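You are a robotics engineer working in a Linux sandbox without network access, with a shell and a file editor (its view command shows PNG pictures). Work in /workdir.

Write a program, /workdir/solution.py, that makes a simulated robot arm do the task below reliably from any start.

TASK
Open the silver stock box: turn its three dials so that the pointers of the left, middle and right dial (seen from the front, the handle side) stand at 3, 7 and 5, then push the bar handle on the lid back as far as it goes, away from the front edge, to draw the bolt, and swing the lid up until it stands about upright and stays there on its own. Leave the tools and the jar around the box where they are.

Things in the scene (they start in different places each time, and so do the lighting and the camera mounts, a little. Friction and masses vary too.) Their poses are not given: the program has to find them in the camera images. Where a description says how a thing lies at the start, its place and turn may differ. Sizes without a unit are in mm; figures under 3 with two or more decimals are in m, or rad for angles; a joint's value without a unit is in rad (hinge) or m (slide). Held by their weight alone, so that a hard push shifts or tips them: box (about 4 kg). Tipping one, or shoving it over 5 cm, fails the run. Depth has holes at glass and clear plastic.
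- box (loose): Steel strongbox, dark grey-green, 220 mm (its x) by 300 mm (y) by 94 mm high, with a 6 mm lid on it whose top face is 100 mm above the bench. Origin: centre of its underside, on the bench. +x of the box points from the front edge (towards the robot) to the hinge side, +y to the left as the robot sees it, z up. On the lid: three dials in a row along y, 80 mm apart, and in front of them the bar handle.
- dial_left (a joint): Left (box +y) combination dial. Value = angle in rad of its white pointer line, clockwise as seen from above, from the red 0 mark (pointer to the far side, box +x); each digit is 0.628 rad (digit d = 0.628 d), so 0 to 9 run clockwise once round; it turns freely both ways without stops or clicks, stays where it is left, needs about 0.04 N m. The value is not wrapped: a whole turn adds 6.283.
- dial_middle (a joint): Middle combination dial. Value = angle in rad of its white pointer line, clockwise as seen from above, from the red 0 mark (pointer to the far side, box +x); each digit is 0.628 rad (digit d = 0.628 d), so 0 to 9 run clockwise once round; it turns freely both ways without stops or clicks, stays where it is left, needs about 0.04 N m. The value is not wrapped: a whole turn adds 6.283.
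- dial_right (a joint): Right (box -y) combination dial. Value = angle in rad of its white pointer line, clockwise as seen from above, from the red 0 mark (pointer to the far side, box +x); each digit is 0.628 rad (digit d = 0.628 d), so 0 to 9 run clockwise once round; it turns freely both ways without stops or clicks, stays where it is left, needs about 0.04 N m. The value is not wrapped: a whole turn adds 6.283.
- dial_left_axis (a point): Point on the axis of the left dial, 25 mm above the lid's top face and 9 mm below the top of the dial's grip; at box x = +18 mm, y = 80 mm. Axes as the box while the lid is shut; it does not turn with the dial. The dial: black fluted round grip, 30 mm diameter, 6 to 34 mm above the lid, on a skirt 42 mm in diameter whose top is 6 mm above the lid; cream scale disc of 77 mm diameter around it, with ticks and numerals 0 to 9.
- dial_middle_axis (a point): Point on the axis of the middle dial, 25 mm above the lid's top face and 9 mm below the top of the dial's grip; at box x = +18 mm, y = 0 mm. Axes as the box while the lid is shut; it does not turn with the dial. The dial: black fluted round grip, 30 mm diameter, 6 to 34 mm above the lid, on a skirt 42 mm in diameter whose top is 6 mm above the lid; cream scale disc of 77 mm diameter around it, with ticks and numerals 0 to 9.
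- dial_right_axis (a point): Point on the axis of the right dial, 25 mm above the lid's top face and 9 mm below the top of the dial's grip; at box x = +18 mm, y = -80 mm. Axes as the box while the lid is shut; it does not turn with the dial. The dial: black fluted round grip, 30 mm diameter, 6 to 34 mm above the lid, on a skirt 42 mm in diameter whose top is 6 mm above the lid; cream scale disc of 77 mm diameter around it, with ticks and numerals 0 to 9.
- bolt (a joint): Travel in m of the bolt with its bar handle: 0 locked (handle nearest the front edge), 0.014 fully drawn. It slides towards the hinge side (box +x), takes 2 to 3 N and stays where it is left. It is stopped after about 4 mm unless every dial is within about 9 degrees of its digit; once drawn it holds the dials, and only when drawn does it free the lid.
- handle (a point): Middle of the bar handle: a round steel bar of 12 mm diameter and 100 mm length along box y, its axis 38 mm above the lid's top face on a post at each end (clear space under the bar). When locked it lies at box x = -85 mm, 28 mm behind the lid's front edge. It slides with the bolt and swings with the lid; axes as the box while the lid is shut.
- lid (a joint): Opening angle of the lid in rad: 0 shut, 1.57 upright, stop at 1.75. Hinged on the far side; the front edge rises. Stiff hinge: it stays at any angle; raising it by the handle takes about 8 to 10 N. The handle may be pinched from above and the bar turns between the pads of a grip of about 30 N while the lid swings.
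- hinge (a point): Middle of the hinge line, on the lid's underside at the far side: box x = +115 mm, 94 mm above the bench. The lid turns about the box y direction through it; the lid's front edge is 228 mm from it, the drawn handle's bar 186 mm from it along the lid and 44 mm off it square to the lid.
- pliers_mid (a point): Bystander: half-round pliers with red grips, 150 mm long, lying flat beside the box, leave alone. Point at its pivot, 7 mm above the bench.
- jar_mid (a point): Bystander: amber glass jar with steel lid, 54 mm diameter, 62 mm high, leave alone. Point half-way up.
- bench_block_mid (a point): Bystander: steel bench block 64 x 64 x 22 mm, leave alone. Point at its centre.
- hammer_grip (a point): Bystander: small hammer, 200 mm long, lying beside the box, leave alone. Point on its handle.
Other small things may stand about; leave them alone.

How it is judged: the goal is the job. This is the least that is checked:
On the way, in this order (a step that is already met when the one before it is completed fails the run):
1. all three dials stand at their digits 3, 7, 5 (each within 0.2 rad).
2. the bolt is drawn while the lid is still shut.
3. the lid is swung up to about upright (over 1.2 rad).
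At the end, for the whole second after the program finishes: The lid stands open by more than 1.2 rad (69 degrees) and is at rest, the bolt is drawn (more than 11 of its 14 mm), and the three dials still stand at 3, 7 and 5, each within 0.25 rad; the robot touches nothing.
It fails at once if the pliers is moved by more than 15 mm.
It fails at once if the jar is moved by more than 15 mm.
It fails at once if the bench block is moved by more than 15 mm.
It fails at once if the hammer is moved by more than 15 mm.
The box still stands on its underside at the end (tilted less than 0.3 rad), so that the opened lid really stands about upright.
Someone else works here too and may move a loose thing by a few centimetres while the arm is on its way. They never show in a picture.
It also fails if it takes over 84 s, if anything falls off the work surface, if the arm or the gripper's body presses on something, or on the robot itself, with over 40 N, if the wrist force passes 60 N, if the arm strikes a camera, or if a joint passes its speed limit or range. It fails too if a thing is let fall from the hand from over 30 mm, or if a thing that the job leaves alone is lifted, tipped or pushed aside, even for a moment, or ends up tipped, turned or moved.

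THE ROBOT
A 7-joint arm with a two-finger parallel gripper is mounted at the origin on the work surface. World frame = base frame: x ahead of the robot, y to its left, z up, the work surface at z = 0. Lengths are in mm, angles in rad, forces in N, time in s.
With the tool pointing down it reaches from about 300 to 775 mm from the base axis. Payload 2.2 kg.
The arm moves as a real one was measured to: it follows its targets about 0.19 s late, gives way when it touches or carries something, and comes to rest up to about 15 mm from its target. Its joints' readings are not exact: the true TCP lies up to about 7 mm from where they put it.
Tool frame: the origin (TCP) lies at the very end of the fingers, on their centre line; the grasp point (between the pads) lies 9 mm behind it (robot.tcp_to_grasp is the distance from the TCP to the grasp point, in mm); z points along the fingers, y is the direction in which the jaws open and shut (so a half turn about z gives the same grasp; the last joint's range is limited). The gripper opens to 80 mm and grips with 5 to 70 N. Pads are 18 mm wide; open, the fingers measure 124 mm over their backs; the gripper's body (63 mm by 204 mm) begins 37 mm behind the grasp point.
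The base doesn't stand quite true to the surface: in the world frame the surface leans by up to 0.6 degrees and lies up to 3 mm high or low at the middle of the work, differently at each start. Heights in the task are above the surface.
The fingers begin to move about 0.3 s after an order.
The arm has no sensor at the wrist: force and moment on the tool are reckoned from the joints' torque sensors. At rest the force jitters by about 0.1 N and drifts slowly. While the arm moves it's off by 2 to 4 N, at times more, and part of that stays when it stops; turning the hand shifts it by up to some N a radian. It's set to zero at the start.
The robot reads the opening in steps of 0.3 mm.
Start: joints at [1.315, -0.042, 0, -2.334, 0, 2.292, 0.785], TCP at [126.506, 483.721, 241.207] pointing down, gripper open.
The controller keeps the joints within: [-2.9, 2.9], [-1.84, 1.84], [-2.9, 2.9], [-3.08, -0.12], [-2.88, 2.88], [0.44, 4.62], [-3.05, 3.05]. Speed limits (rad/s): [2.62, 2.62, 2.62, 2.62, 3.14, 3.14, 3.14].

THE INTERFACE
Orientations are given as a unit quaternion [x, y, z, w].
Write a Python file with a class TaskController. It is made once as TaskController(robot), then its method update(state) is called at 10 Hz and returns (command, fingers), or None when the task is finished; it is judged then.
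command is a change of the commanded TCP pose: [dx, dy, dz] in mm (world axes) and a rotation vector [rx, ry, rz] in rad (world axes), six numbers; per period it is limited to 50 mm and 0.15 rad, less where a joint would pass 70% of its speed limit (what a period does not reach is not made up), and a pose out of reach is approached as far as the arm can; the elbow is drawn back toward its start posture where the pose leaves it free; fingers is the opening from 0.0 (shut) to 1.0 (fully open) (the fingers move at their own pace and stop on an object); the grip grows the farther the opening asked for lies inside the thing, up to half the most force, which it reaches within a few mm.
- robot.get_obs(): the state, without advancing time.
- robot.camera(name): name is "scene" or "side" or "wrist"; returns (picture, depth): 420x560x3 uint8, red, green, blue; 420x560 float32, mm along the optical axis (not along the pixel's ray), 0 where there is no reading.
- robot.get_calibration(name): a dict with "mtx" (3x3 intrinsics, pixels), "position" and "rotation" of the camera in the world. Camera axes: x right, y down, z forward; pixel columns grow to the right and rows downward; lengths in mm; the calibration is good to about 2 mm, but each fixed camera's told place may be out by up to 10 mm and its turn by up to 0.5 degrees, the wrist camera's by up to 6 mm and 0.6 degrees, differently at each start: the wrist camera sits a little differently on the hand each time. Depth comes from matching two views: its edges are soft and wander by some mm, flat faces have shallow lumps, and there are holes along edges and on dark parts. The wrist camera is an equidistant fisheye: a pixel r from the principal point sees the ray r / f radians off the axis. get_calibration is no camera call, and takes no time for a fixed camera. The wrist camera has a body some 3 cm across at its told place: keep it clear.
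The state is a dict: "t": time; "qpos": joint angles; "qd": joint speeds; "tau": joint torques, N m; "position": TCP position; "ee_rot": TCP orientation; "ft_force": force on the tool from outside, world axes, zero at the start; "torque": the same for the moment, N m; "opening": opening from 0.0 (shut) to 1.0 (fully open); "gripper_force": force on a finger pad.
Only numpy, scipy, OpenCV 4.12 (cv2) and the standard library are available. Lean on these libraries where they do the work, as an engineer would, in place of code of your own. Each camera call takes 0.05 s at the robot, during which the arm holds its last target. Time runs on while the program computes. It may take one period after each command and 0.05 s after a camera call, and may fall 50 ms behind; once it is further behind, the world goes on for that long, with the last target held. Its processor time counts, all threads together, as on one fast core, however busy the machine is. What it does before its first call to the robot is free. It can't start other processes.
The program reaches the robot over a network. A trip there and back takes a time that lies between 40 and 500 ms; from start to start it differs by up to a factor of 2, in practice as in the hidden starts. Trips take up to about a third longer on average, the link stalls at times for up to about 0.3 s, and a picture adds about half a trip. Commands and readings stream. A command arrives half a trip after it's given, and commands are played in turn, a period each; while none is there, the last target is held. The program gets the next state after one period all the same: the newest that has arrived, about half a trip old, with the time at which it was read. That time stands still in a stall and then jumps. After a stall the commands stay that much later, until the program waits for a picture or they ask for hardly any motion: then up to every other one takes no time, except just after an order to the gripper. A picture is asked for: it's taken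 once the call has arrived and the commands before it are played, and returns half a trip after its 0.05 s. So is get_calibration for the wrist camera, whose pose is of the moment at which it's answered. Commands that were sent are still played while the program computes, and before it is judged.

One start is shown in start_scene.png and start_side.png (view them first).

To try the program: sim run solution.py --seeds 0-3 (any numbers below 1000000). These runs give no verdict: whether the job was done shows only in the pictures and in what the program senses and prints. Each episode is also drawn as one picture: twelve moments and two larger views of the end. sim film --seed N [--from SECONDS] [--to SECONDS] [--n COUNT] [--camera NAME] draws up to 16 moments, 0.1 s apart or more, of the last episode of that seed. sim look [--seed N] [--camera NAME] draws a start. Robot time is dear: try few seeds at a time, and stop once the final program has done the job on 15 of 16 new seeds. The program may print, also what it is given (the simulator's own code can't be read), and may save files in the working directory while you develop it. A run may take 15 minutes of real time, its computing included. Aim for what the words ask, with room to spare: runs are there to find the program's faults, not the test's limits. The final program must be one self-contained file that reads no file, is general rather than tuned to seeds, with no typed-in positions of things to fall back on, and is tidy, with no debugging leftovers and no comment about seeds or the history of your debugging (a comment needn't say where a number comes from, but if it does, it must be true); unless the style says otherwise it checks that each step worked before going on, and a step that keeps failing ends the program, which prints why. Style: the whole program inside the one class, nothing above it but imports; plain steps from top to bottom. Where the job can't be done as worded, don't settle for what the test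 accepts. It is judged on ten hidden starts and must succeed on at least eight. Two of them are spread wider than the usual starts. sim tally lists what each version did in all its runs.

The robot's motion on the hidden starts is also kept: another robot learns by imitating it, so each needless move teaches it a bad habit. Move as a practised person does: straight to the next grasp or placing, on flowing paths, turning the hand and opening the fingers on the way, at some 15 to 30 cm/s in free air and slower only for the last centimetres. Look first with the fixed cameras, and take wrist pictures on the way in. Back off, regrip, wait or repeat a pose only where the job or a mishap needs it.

View /workdir/start_scene.png

View /workdir/start_side.png

```bash
cd /workdir; ls -la; sim --help; sim run --help; sim look --help; sim film --help; nproc; python3 -V
```

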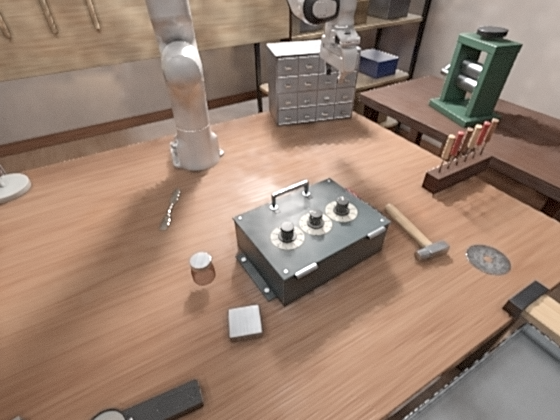

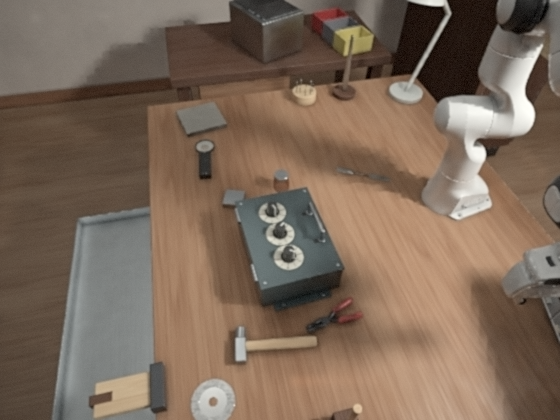

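```text
total 644
drwxr-xr-x  3 agent agent   4096 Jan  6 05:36 .
drwxr-xr-x 23 root  root    4096 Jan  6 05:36 ..
drwxr-xr-x  2 agent agent   4096 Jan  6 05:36 pics
-rw-r--r--  1 agent agent 341249 Jan  1  1970 start_scene.png
-rw-r--r--  1 agent agent 302227 Jan  1  1970 start_side.png
usage: sim [-h] {run,look,film,tally} ...

positional arguments:
  {run,look,film,tally}

options:
  -h, --help            show this help message and exit
usage: sim run [-h] [--seeds SEEDS] [--film] program

positional arguments:
  program

options:
  -h, --help     show this help message and exit
  --seeds SEEDS
  --film
usage: sim look [-h] [--seed SEED] [--camera CAMERA]

options:
  -h, --help       show this help message and exit
  --seed SEED
  --camera CAMERA
usage: sim film [-h] [--seed SEED] [--from START] [--to STOP] [--n N]
                [--camera CAMERA]

options:
  -h, --help       show this help message and exit
  --seed SEED
  --from START
  --to STOP
  --n N
  --camera CAMERA
4
Python 3.13.15
```

```bash
cd /workdir; cat > probe0.py <<'E'
import numpy as np, pickle, time
class TaskController:
    def __init__(s, robot):
        s.r=robot; print([a for a in dir(robot) if not a.startswith('_')], robot.tcp_to_grasp)
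    def update(s, st):
        d={'st':st}
        print(st)
        for n in ('scene','side','wrist'):
            d[n]=(s.r.camera(n), s.r.get_calibration(n)); print(n,d[n][1], s.r.get_obs()['t'])
        pickle.dump(d,open('d0_%d.pkl'%int(d['scene'][1]['position'][0]*100),'wb'))
        return None
E
sim run probe0.py --seeds 0-3; ls -la . pics; sim look --seed 0 --camera wrist
```

```text
seed 0: ran (1.91 s)
  peaks (forces smoothed over 0.04 s; joint_speed as a share of its limit): {'wrist_N': 0.03, 'joint_speed': 0.0}
  printed:
    ['IKError', 'camera', 'get_calibration', 'get_obs', 'tcp_to_grasp'] 8.8
    {'t': 0.0, 'qpos': array([ 1.31475539e+00, -4.27412083e-02,  1.04689664e-04, -2.33353310e+00,
           -1.21584017e-07,  2.29255846e+00,  7.85404750e-01]), 'qd': array([-1.10686962e-03, -6.81140912e-04, -8.35283950e-04, -3.77494451e-04,
            6.33953731e-04,  1.73811923e-03,  8.34798449e-05]), 'tau': array([-2.92935015e-02, -2.64927371e+01, -7.53220945e-02,  2.04763553e+01,
            4.67290998e-01,  2.20842414e+00,  1.82312228e-02]), 'position': array([126.6781366 , 484.1032283 , 242.01406413]), 'ee_rot': array([ 7.91567366e-01,  6.11081275e-01,  7.00570235e-04, -5.37957862e-04]), 'ft_force': array([0., 0., 0.]), 'torque': array([-0.00197271, -0.00127602, -0.00296727]), 'gripper_force': 0.0, 'opening': 1.0016273291925464}
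    scene {'mtx': array([[323.5981182 ,   0.        , 279.38870306],
           [  0.        , 323.5981182 , 213.25206179],
           [  0.        ,   0.        ,   1.        ]]), 'position': array([1007.03188045, -240.97226971,  652.85628211]), 'rotation': array([ 0.79482021,  0.47448064, -0.18946153, -0.32746494])} 0.1333
    side {'mtx': array([[400.39627823,   0.        , 281.17634791],
           [  0.        , 400.39627823, 205.26937073],
           [  0.        ,   0.        ,   1.        ]]), 'position': array([764.69560165, 747.00862476, 944.88270712]), 'rotation': array([ 0.11755471,  0.92486389, -0.35725707, -0.05634765])} 0.2667
    wrist {'mtx': array([[325.1922621 ,   0.        , 278.13474559],
           [  0.        , 325.1922621 , 215.979745  ],
           [  0.        ,   0.        ,   1.        ]]), 'position': array([148.08626293, 556.36326264, 332.31833799]), 'rotation': array([ 0.97681477, -0.12603928, -0.02222536,  0.1716189 ])} 0.5667
seed 1: ran (1.72 s)
  peaks (forces smoothed over 0.04 s; joint_speed as a share of its limit): {'wrist_N': 0.05, 'joint_speed': 0.0}
  printed:
    ['IKError', 'camera', 'get_calibration', 'get_obs', 'tcp_to_grasp'] 8.8
    {'t': 0.0, 'qpos': array([ 1.31481275e+00, -4.27323043e-02,  1.00517956e-04, -2.33353213e+00,
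            9.38286922e-07,  2.29256514e+00,  7.85398674e-01]), 'qd': array([-0.00093747, -0.00053871,  0.00102994,  0.00061805,  0.00039622,
            0.00121459,  0.00053019]), 'tau': array([-2.14517988e-01, -2.63036087e+01, -2.58737629e-01,  2.05736260e+01,
            4.82758496e-01,  2.22659106e+00,  1.87311463e-02]), 'position': array([126.65252696, 484.11101603, 242.01061862]), 'ee_rot': array([ 7.91549471e-01,  6.11104456e-01,  6.99763349e-04, -5.37977300e-04]), 'ft_force': array([0., 0., 0.]), 'torque': array([ 0.00292813, -0.00669943,  0.0019821 ]), 'gripper_force': 0.0, 'opening': 1.0016273291925464}
    scene {'mtx': array([[323.5981182 ,   0.        , 279.38870306],
           [  0.        , 323.5981182 , 213.25206179],
           [  0.        ,   0.        ,   1.        ]]), 'position': array([1016.46436853, -257.24794976,  605.61234048]), 'rotation': array([ 0.79658099,  0.45247006, -0.1957979 , -0.34984676])} 0.1
    side {'mtx': array([[400.39627823,   0.        , 281.17634791],
           [  0.        , 400.39627823, 205.26937073],
           [  0.        ,   0.        ,   1.        ]]), 'position': array([772.09524603, 766.69169769, 950.67224819]), 'rotation': array([ 0.13966055,  0.92114677, -0.35963752, -0.05142389])} 0.2333
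    wrist {'mtx': array([[325.1922621 ,   0.        , 278.13474559],
           [  0.        , 325.1922621 , 215.979745  ],
           [  0.        ,   0.        ,   1.        ]]), 'position': array([148.0457752 , 556.37691492, 332.32162915]), 'rotation': array([ 0.97681789, -0.12601297, -0.02222095,  0.17162098])} 0.4
seed 2: ran (1.75 s)
  peaks (forces smoothed over 0.04 s; joint_speed as a share of its limit): {'wrist_N': 0.06, 'joint_speed': 0.0}
  printed:
    ['IKError', 'camera', 'get_calibration', 'get_obs', 'tcp_to_grasp'] 8.8
    {'t': 0.0, 'qpos': array([ 1.31474924e+00, -4.27397922e-02,  1.01847277e-04, -2.33353411e+00,
           -2.66557918e-06,  2.29256842e+00,  7.85400765e-01]), 'qd': array([ 6.40726602e-04,  5.71905133e-05,  3.23574796e-04, -9.67617402e-04,
            3.19851301e-04,  6.15673248e-04,  2.11656247e-04]), 'tau': array([ 1.56995235e-02, -2.65322685e+01, -4.04304163e-02,  2.04566377e+01,
            4.68793201e-01,  2.20593429e+00,  6.54843911e-03]), 'position': array([126.68315777, 484.10360754, 242.01379972]), 'ee_rot': array([ 7.91568382e-01,  6.11079954e-01,  7.04101691e-04, -5.39546511e-04]), 'ft_force': array([0., 0., 0.]), 'torque': array([ 0.00073744,  0.00384727, -0.00209537]), 'gripper_force': 0.0, 'opening': 1.0016273291925464}
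    scene {'mtx': array([[323.5981182 ,   0.        , 279.38870306],
           [  0.        , 323.5981182 , 213.25206179],
           [  0.        ,   0.        ,   1.        ]]), 'position': array([1023.82576532, -232.3445352 ,  632.01939694]), 'rotation': array([ 0.79126523,  0.47965611, -0.19940867, -0.32259191])} 0.1083
    side {'mtx': array([[400.39627823,   0.        , 281.17634791],
           [  0.        , 400.39627823, 205.26937073],
           [  0.        ,   0.        ,   1.        ]]), 'position': array([759.87408087, 765.78048827, 980.53476179]), 'rotation': array([ 0.11308221,  0.92819139, -0.35186299, -0.04319248])} 0.2417
    wrist {'mtx': array([[325.1922621 ,   0.        , 278.13474559],
           [  0.        , 325.1922621 , 215.979745  ],
           [  0.        ,   0.        ,   1.        ]]), 'position': array([148.05958346, 556.360814  , 332.32656648]), 'rotation': array([ 0.9768139 , -0.12604629, -0.02222663,  0.17161851])} 0.425
seed 3: ran (1.79 s)
  peaks (forces smoothed over 0.04 s; joint_speed as a share of its limit): {'wrist_N': 0.05, 'joint_speed': 0.0}
  printed:
    ['IKError', 'camera', 'get_calibration', 'get_obs', 'tcp_to_grasp'] 8.8
    {'t': 0.0, 'qpos': array([ 1.31466562e+00, -4.27398988e-02,  8.76592224e-05, -2.33353449e+00,
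            4.79268390e-06,  2.29256511e+00,  7.85401802e-01]), 'qd': array([ 7.33824406e-05,  1.26976476e-03, -9.54175154e-05, -1.17651182e-04,
            2.14979564e-05, -1.11086208e-04,  1.78882746e-04]), 'tau': array([ 2.77298614e-01, -2.64855818e+01,  2.20623574e-01,  2.04670012e+01,
            4.65454347e-01,  2.21505765e+00,  1.85403677e-02]), 'position': array([126.72945784, 484.09058868, 242.01339684]), 'ee_rot': array([ 7.91600083e-01,  6.11038890e-01,  7.00812499e-04, -5.40875158e-04]), 'ft_force': array([0., 0., 0.]), 'torque': array([-0.0019488 , -0.00270918, -0.00414281]), 'gripper_force': 0.0, 'opening': 1.0016273291925464}
    scene {'mtx': array([[323.5981182 ,   0.        , 279.38870306],
           [  0.        , 323.5981182 , 213.25206179],
           [  0.        ,   0.        ,   1.        ]]), 'position': array([1019.15870707, -244.3213238 ,  636.71733387]), 'rotation': array([ 0.79542796,  0.47547165, -0.19207335, -0.32299984])} 0.1083
    side {'mtx': array([[400.39627823,   0.        , 281.17634791],
           [  0.        , 400.39627823, 205.26937073],
           [  0.        ,   0.        ,   1.        ]]), 'position': array([734.64250239, 777.2352524 , 942.55255227]), 'rotation': array([ 0.12027041,  0.91893428, -0.37283854, -0.04567539])} 0.2583
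    wrist {'mtx': array([[325.1922621 ,   0.        , 278.13474559],
           [  0.        , 325.1922621 , 215.979745  ],
           [  0.        ,   0.        ,   1.        ]]), 'position': array([148.13539322, 556.35005457, 332.3222722 ]), 'rotation': array([ 0.97680814, -0.12609103, -0.0222347 ,  0.17161738])} 0.4583
4 run
.:
total 19960
drwxr-xr-x  3 agent agent    4096 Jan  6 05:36 .
drwxr-xr-x 23 root  root     4096 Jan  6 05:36 ..
-rw-r--r--  1 agent agent 4941027 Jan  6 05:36 d0_100703.pkl
-rw-r--r--  1 agent agent 4941027 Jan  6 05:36 d0_101646.pkl
-rw-r--r--  1 agent agent 4941027 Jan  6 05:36 d0_101915.pkl
-rw-r--r--  1 agent agent 4941027 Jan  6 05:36 d0_102382.pkl
drwxr-xr-x  2 agent agent    4096 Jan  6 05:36 pics
-rw-r--r--  1 agent agent     481 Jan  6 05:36 probe0.py
-rw-r--r--  1 agent agent  341249 Jan  1  1970 start_scene.png
-rw-r--r--  1 agent agent  302227 Jan  1  1970 start_side.png

pics:
total 8
drwxr-xr-x 2 agent agent 4096 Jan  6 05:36 .
drwxr-xr-x 3 agent agent 4096 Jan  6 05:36 ..
picture: /workdir/pics/look_1.png
```

```bash
cd /workdir; cat > v0.py <<'E'
import pickle,glob,cv2,numpy as np
from scipy.spatial.transform import Rotation as R
rows=[]
for f in sorted(glob.glob('d0_*.pkl')):
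    d=pickle.load(open(f,'rb'))
    row=[]
    for n in('scene','side'):
        (im,dp),c=d[n]
        K=c['mtx'];v,u=np.mgrid[:420,:560]
        P=np.dstack([(u-K[0,2])/K[0,0]*dp,(v-K[1,2])/K[1,1]*dp,dp])@R.from_quat(c['rotation']).as_matrix().T+c['position']
        z=cv2.applyColorMap(np.clip((P[...,2]+20)*1.5,0,255).astype('u1'),cv2.COLORMAP_TURBO); z[dp==0]=0
        row+=[im[...,::-1],z]
    rows.append(np.hstack(row))
    st=d['st'];c=d['wrist'][1];Rt=R.from_quat(st['ee_rot'])
    print(Rt.inv().apply(c['position']-st['position']),(Rt.inv()*R.from_quat(c['rotation'])).as_matrix().round(3),Rt.as_matrix().round(3))
cv2.imwrite('a.png',np.vstack(rows))
E
python3 v0.py
```

View /workdir/a.png

View /workdir/pics/look_1.png

```text
[ 75.4852114    2.41790059 -90.17105373] [[-0.001 -0.94  -0.343]
 [ 1.    -0.001 -0.   ]
 [ 0.    -0.343  0.94 ]] [[ 0.253  0.967  0.   ]
 [ 0.967 -0.253  0.002]
 [ 0.002  0.    -1.   ]]
[ 75.48687644   2.4063473  -90.17788428] [[-0.001 -0.94  -0.343]
 [ 1.    -0.001 -0.   ]
 [ 0.    -0.343  0.94 ]] [[ 0.253  0.967  0.   ]
 [ 0.967 -0.253  0.002]
 [ 0.002  0.    -1.   ]]
[ 75.48472929   2.40746004 -90.17536931] [[-0.001 -0.94  -0.343]
 [ 1.    -0.001 -0.   ]
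 [ 0.    -0.343  0.94 ]] [[ 0.253  0.967  0.   ]
 [ 0.967 -0.253  0.002]
 [ 0.002  0.    -1.   ]]
[ 75.47515258   2.38785983 -90.17899295] [[-0.001 -0.939 -0.343]
 [ 1.    -0.001 -0.   ]
 [ 0.    -0.343  0.939]] [[ 0.253  0.967  0.   ]
 [ 0.967 -0.253  0.002]
 [ 0.002  0.    -1.   ]]
```

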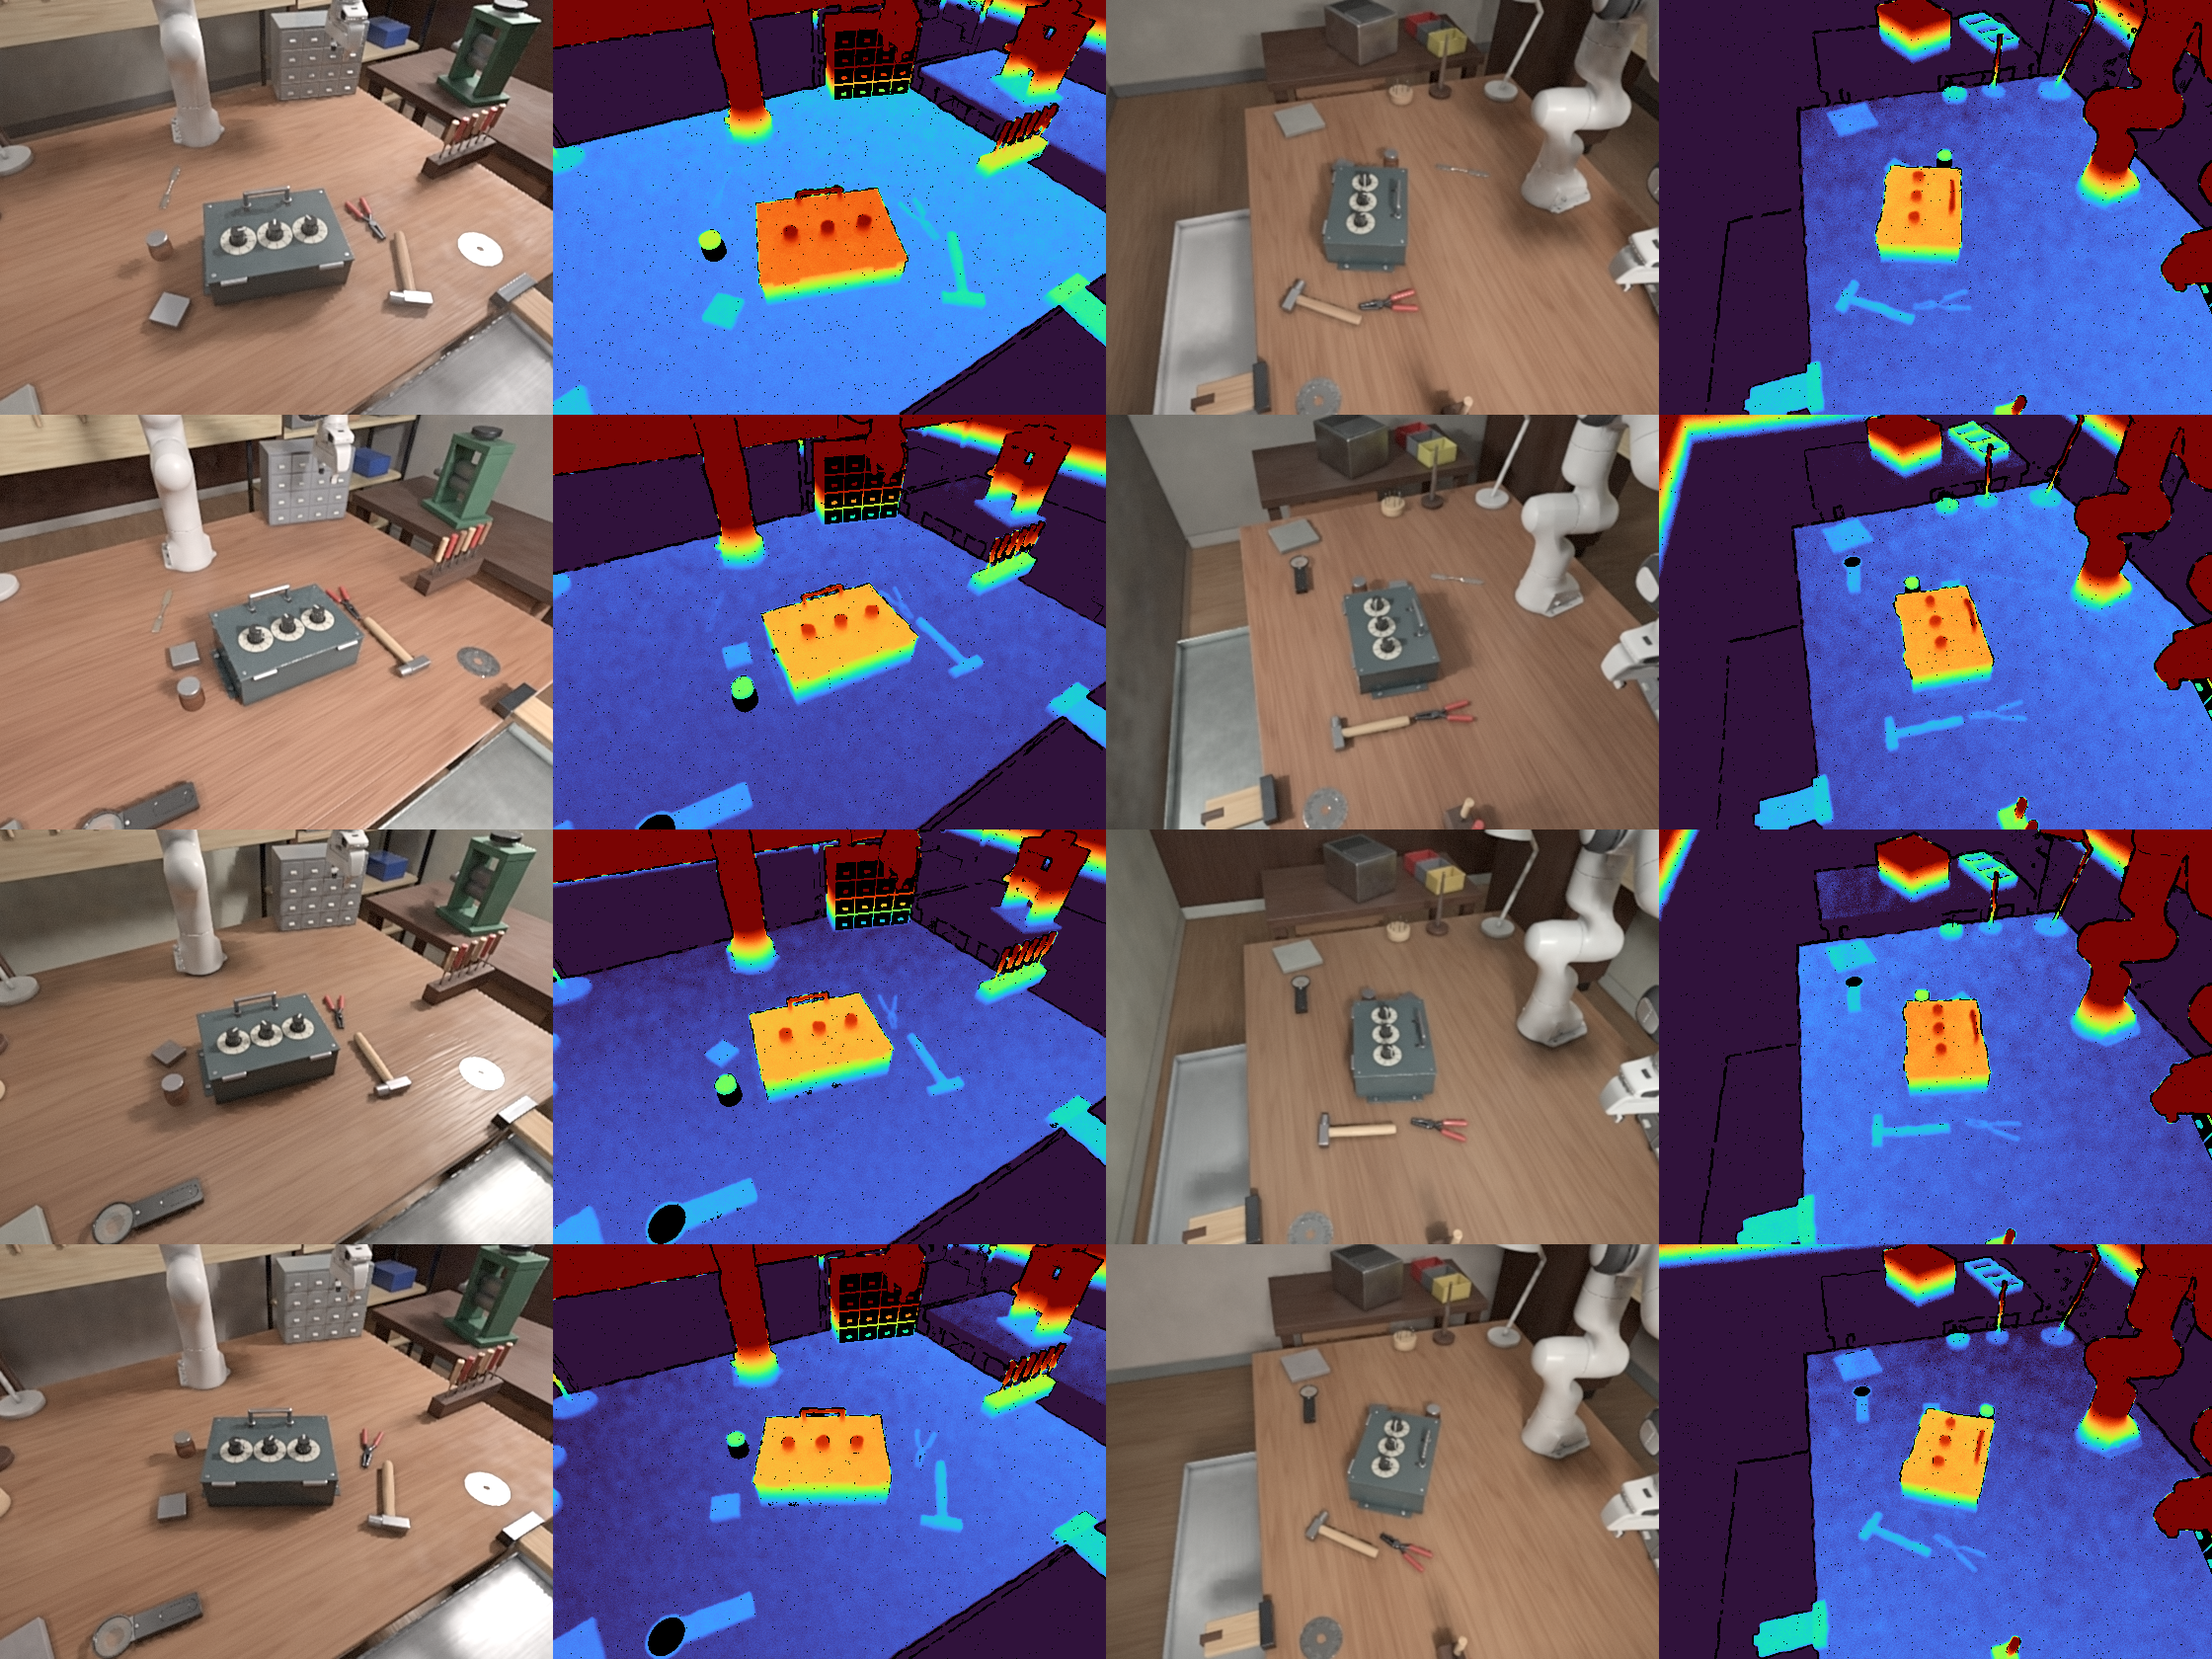

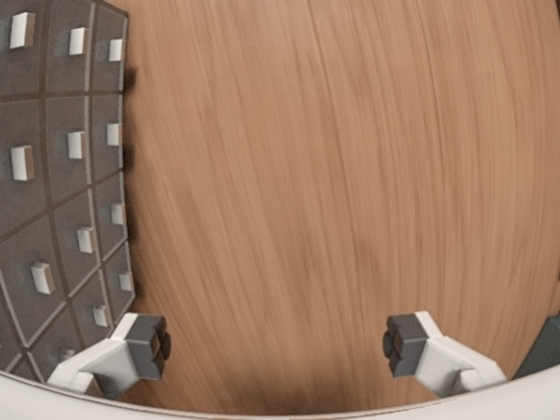

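```bash
cd /workdir; cat > probe1.py <<'E'
import numpy as np, pickle, cv2
from scipy.spatial.transform import Rotation as R
class TaskController:
    def __init__(s, robot):
        s.r=robot; s.g=s.run(); s.log=[]; s.pics=[]; s.f=1.0
    def update(s, st):
        s.st=st
        return next(s.g,None)
    def box(s):
        out=[]
        for n in('scene','side'):
            im,dp=s.r.camera(n);c=s.r.get_calibration(n)
            K=c['mtx'];v,u=np.mgrid[:420,:560]
            P=np.dstack([(u-K[0,2])/K[0,0]*dp,(v-K[1,2])/K[1,1]*dp,dp])@R.from_quat(c['rotation']).as_matrix().T+c['position']
            P=P[dp>0]; P=P[(P[:,0]>200)&(P[:,0]<900)&(abs(P[:,1])<400)]
            tz=np.median(P[abs(P[:,2])<30,2])
            Q=P[abs(P[:,2]-tz-100)<10]
            g=np.zeros((200,200),'u1'); ij=((Q[:,:2]-[200,-400])/4).astype(int); g[ij[:,1],ij[:,0]]=1
            g=cv2.morphologyEx(g,cv2.MORPH_CLOSE,np.ones((3,3)));g=cv2.morphologyEx(g,cv2.MORPH_OPEN,np.ones((3,3)))
            cs,_=cv2.findContours(g,0,1); (cx,cy),(w,h),a=cv2.minAreaRect(max(cs,key=cv2.contourArea))
            a=np.radians(a+(90 if w>h else 0)); a=(a+np.pi/2)%np.pi-np.pi/2
            out.append([cx*4+202,cy*4-398,a]); print(n,out[-1],w*4,h*4,tz)
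        return np.mean(out,0)
    def step(s,p,r):
        d=np.r_[p-s.p,(r*s.R.inv()).as_rotvec()]; s.p=p;s.R=r
        s.log.append((s.st,p,r.as_quat(),s.f))
        yield d,s.f
    def move(s,p,r,T,hold=0):
        p0,r0=s.p,s.R; rv=(r*r0.inv()).as_rotvec(); n=int(T*10)
        for i in range(1,n+1):
            u=i/n;u=u**3*(10-15*u+6*u*u)
            yield from s.step(p0+(p-p0)*u,R.from_rotvec(rv*u)*r0)
        for i in range(hold): yield from s.step(s.p,s.R)
    def pic(s):
        a=s.r.camera('wrist');o=s.r.get_obs();c=s.r.get_calibration('wrist');s.pics.append((a,c,o))
        print(round(o['t'],2),(o['position']-s.p).round(1),(R.from_quat(o['ee_rot'])*s.R.inv()).as_rotvec().round(3),o['ft_force'].round(1),o['opening'])
    def run(s):
        s.p=s.st['position'].copy();s.R=R.from_quat(s.st['ee_rot'])
        s.pic()
        b=s.box(); B=lambda x,y,z:np.r_[b[:2],0]+R.from_euler('z',b[2]).apply([x,y,z])
        D=lambda y:R.from_euler('z',y+b[2])*R.from_euler('x',np.pi)
        s.f=.65
        yield from s.move(B(18,40,250),D(0),3,10); s.pic()
        yield from s.move(B(18,80,190),D(0),1,10); s.pic()
        yield from s.move(B(18,80,155),D(0),1,10); s.pic()
        yield from s.move(B(18,80,155),D(1.57),2,10); s.pic()
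        yield from s.move(B(18,80,155),D(3),2,10); s.pic()
        yield from s.move(B(18,0,155),D(1),2.5,10); s.pic()
        yield from s.move(B(18,-80,155),D(-1.5),3,10); s.pic()
        s.f=0
        yield from s.move(B(-85,0,170),D(-1.57),1,10); s.pic()
        pickle.dump((b,s.log,s.pics),open('d1_%d.pkl'%int(b[0]),'wb'))
E
sim run probe1.py --seeds 0-1; ls
cat > v1.py <<'E'
import pickle,glob,cv2,numpy as np
for k,f in enumerate(sorted(glob.glob('d1_*.pkl'))):
    b,log,pics=pickle.load(open(f,'rb'))
    im=[p[0][0][...,::-1] for p in pics]
    cv2.imwrite('a%d.png'%k,np.vstack([np.hstack(im[i:i+3]) for i in(0,3,6)]))
E
python3 v1.py
```

View /workdir/a0.png

View /workdir/a1.png

```text
seed 0: ran (27.86 s)
  peaks (forces smoothed over 0.04 s; joint_speed as a share of its limit): {'wrist_N': 1.22, 'joint_speed': 0.43}
  printed:
    0.13 [-0. -0. -0.] [-0.  0.  0.] [-0.  -0.1  0. ] 1.0016273291925464
    scene [589.7002868652344, -15.12908935546875, np.float64(-0.3120420522923659)] 308.35357666015625 245.9706268310547 10.620781871845907
    side [590.6486206054688, -9.891845703125, np.float64(-0.2984989460429315)] 308.7901611328125 229.38699340820312 -0.9476009951030164
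    4.74 [ 1.7  0.8 -2.1] [ 0.012 -0.015  0.009] [ 2.4 -5.2 -1.2] 0.6498012422360248
    6.97 [-3.7  0.2  0.9] [0.011 0.013 0.008] [ 3.5 -4.6 -1.3] 0.6498012422360248
    9.25 [-0.3  0.2  1.9] [0.009 0.015 0.008] [ 2.9 -5.4  0.4] 0.6498012422360248
    12.55 [ 0.6 -1.7  2.8] [-0.011  0.01  -0.009] [-0.1  1.  -1.2] 0.6498012422360248
    15.8 [ 0.5 -1.6  1.1] [-0.01   0.01  -0.008] [-5.9 -3.1 -1. ] 0.6498012422360248
    19.62 [ 6.2  0.2 -2.4] [0.007 0.013 0.008] [ 2.9 -1.1 -0.6] 0.6498012422360248
    23.98 [ 5.2 -0.1 -3.2] [0.013 0.016 0.025] [-2.4 -8.9 -0.9] 0.6498012422360248
    26.43 [ 4.3  0.9 -2.2] [0.013 0.02  0.024] [-2.4 -9.3  0.9] 0.007180124223602484
seed 1: ran (26.75 s)
  peaks (forces smoothed over 0.04 s; joint_speed as a share of its limit): {'wrist_N': 1.17, 'joint_speed': 0.44}
  printed:
    0.1 [ 0. -0. -0.] [-0.  0. -0.] [ 0. -0. -0.] 1.0016273291925464
    scene [548.2533569335938, 49.03271484375, np.float64(-0.1025799051837808)] 310.5354309082031 243.53656005859375 -6.296133130128908
    side [546.4920959472656, 48.323760986328125, np.float64(-0.10379244242809449)] 313.553466796875 230.41993713378906 -1.1572089245810275
    4.54 [ 1.1 -0.6 -1. ] [ 0.005 -0.017  0.012] [-4.5  2.3 -1.8] 0.6498012422360248
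    6.72 [-3.3 -0.6  0.8] [0.008 0.014 0.008] [-5.1  1.3  0.4] 0.6498012422360248
    8.91 [0.3 0.1 2.1] [0.008 0.017 0.007] [-2.8  0.4  1.5] 0.6498012422360248
    12.09 [ 1.2 -0.8  3.2] [-0.005  0.01  -0.012] [ 1.8  0.2 -0.8] 0.6498012422360248
    15.28 [ 1.3 -1.5  2.2] [-0.01  0.01 -0.01] [ 0.6  5.9 -0.5] 0.6498012422360248
    19.01 [ 6.2 -0.4 -2.4] [-0.002  0.015  0.011] [-0.8 -0.3  0.6] 0.6498012422360248
    23.2 [ 5.2  0.2 -3.2] [0.011 0.018 0.024] [-3.8  6.2  1. ] 0.6498012422360248
    25.38 [ 4.   1.1 -1.9] [0.012 0.022 0.024] [-3.2  6.3 -0.3] 0.007180124223602484
seed 0 drawn, picture: /workdir/pics/film_6_0.png
seed 1 drawn, picture: /workdir/pics/film_6_1.png
2 run
a.png
d0_100703.pkl
d0_101646.pkl
d0_101915.pkl
d0_102382.pkl
d1_547.pkl
d1_590.pkl
pics
probe0.py
probe1.py
start_scene.png
start_side.png
v0.py
```

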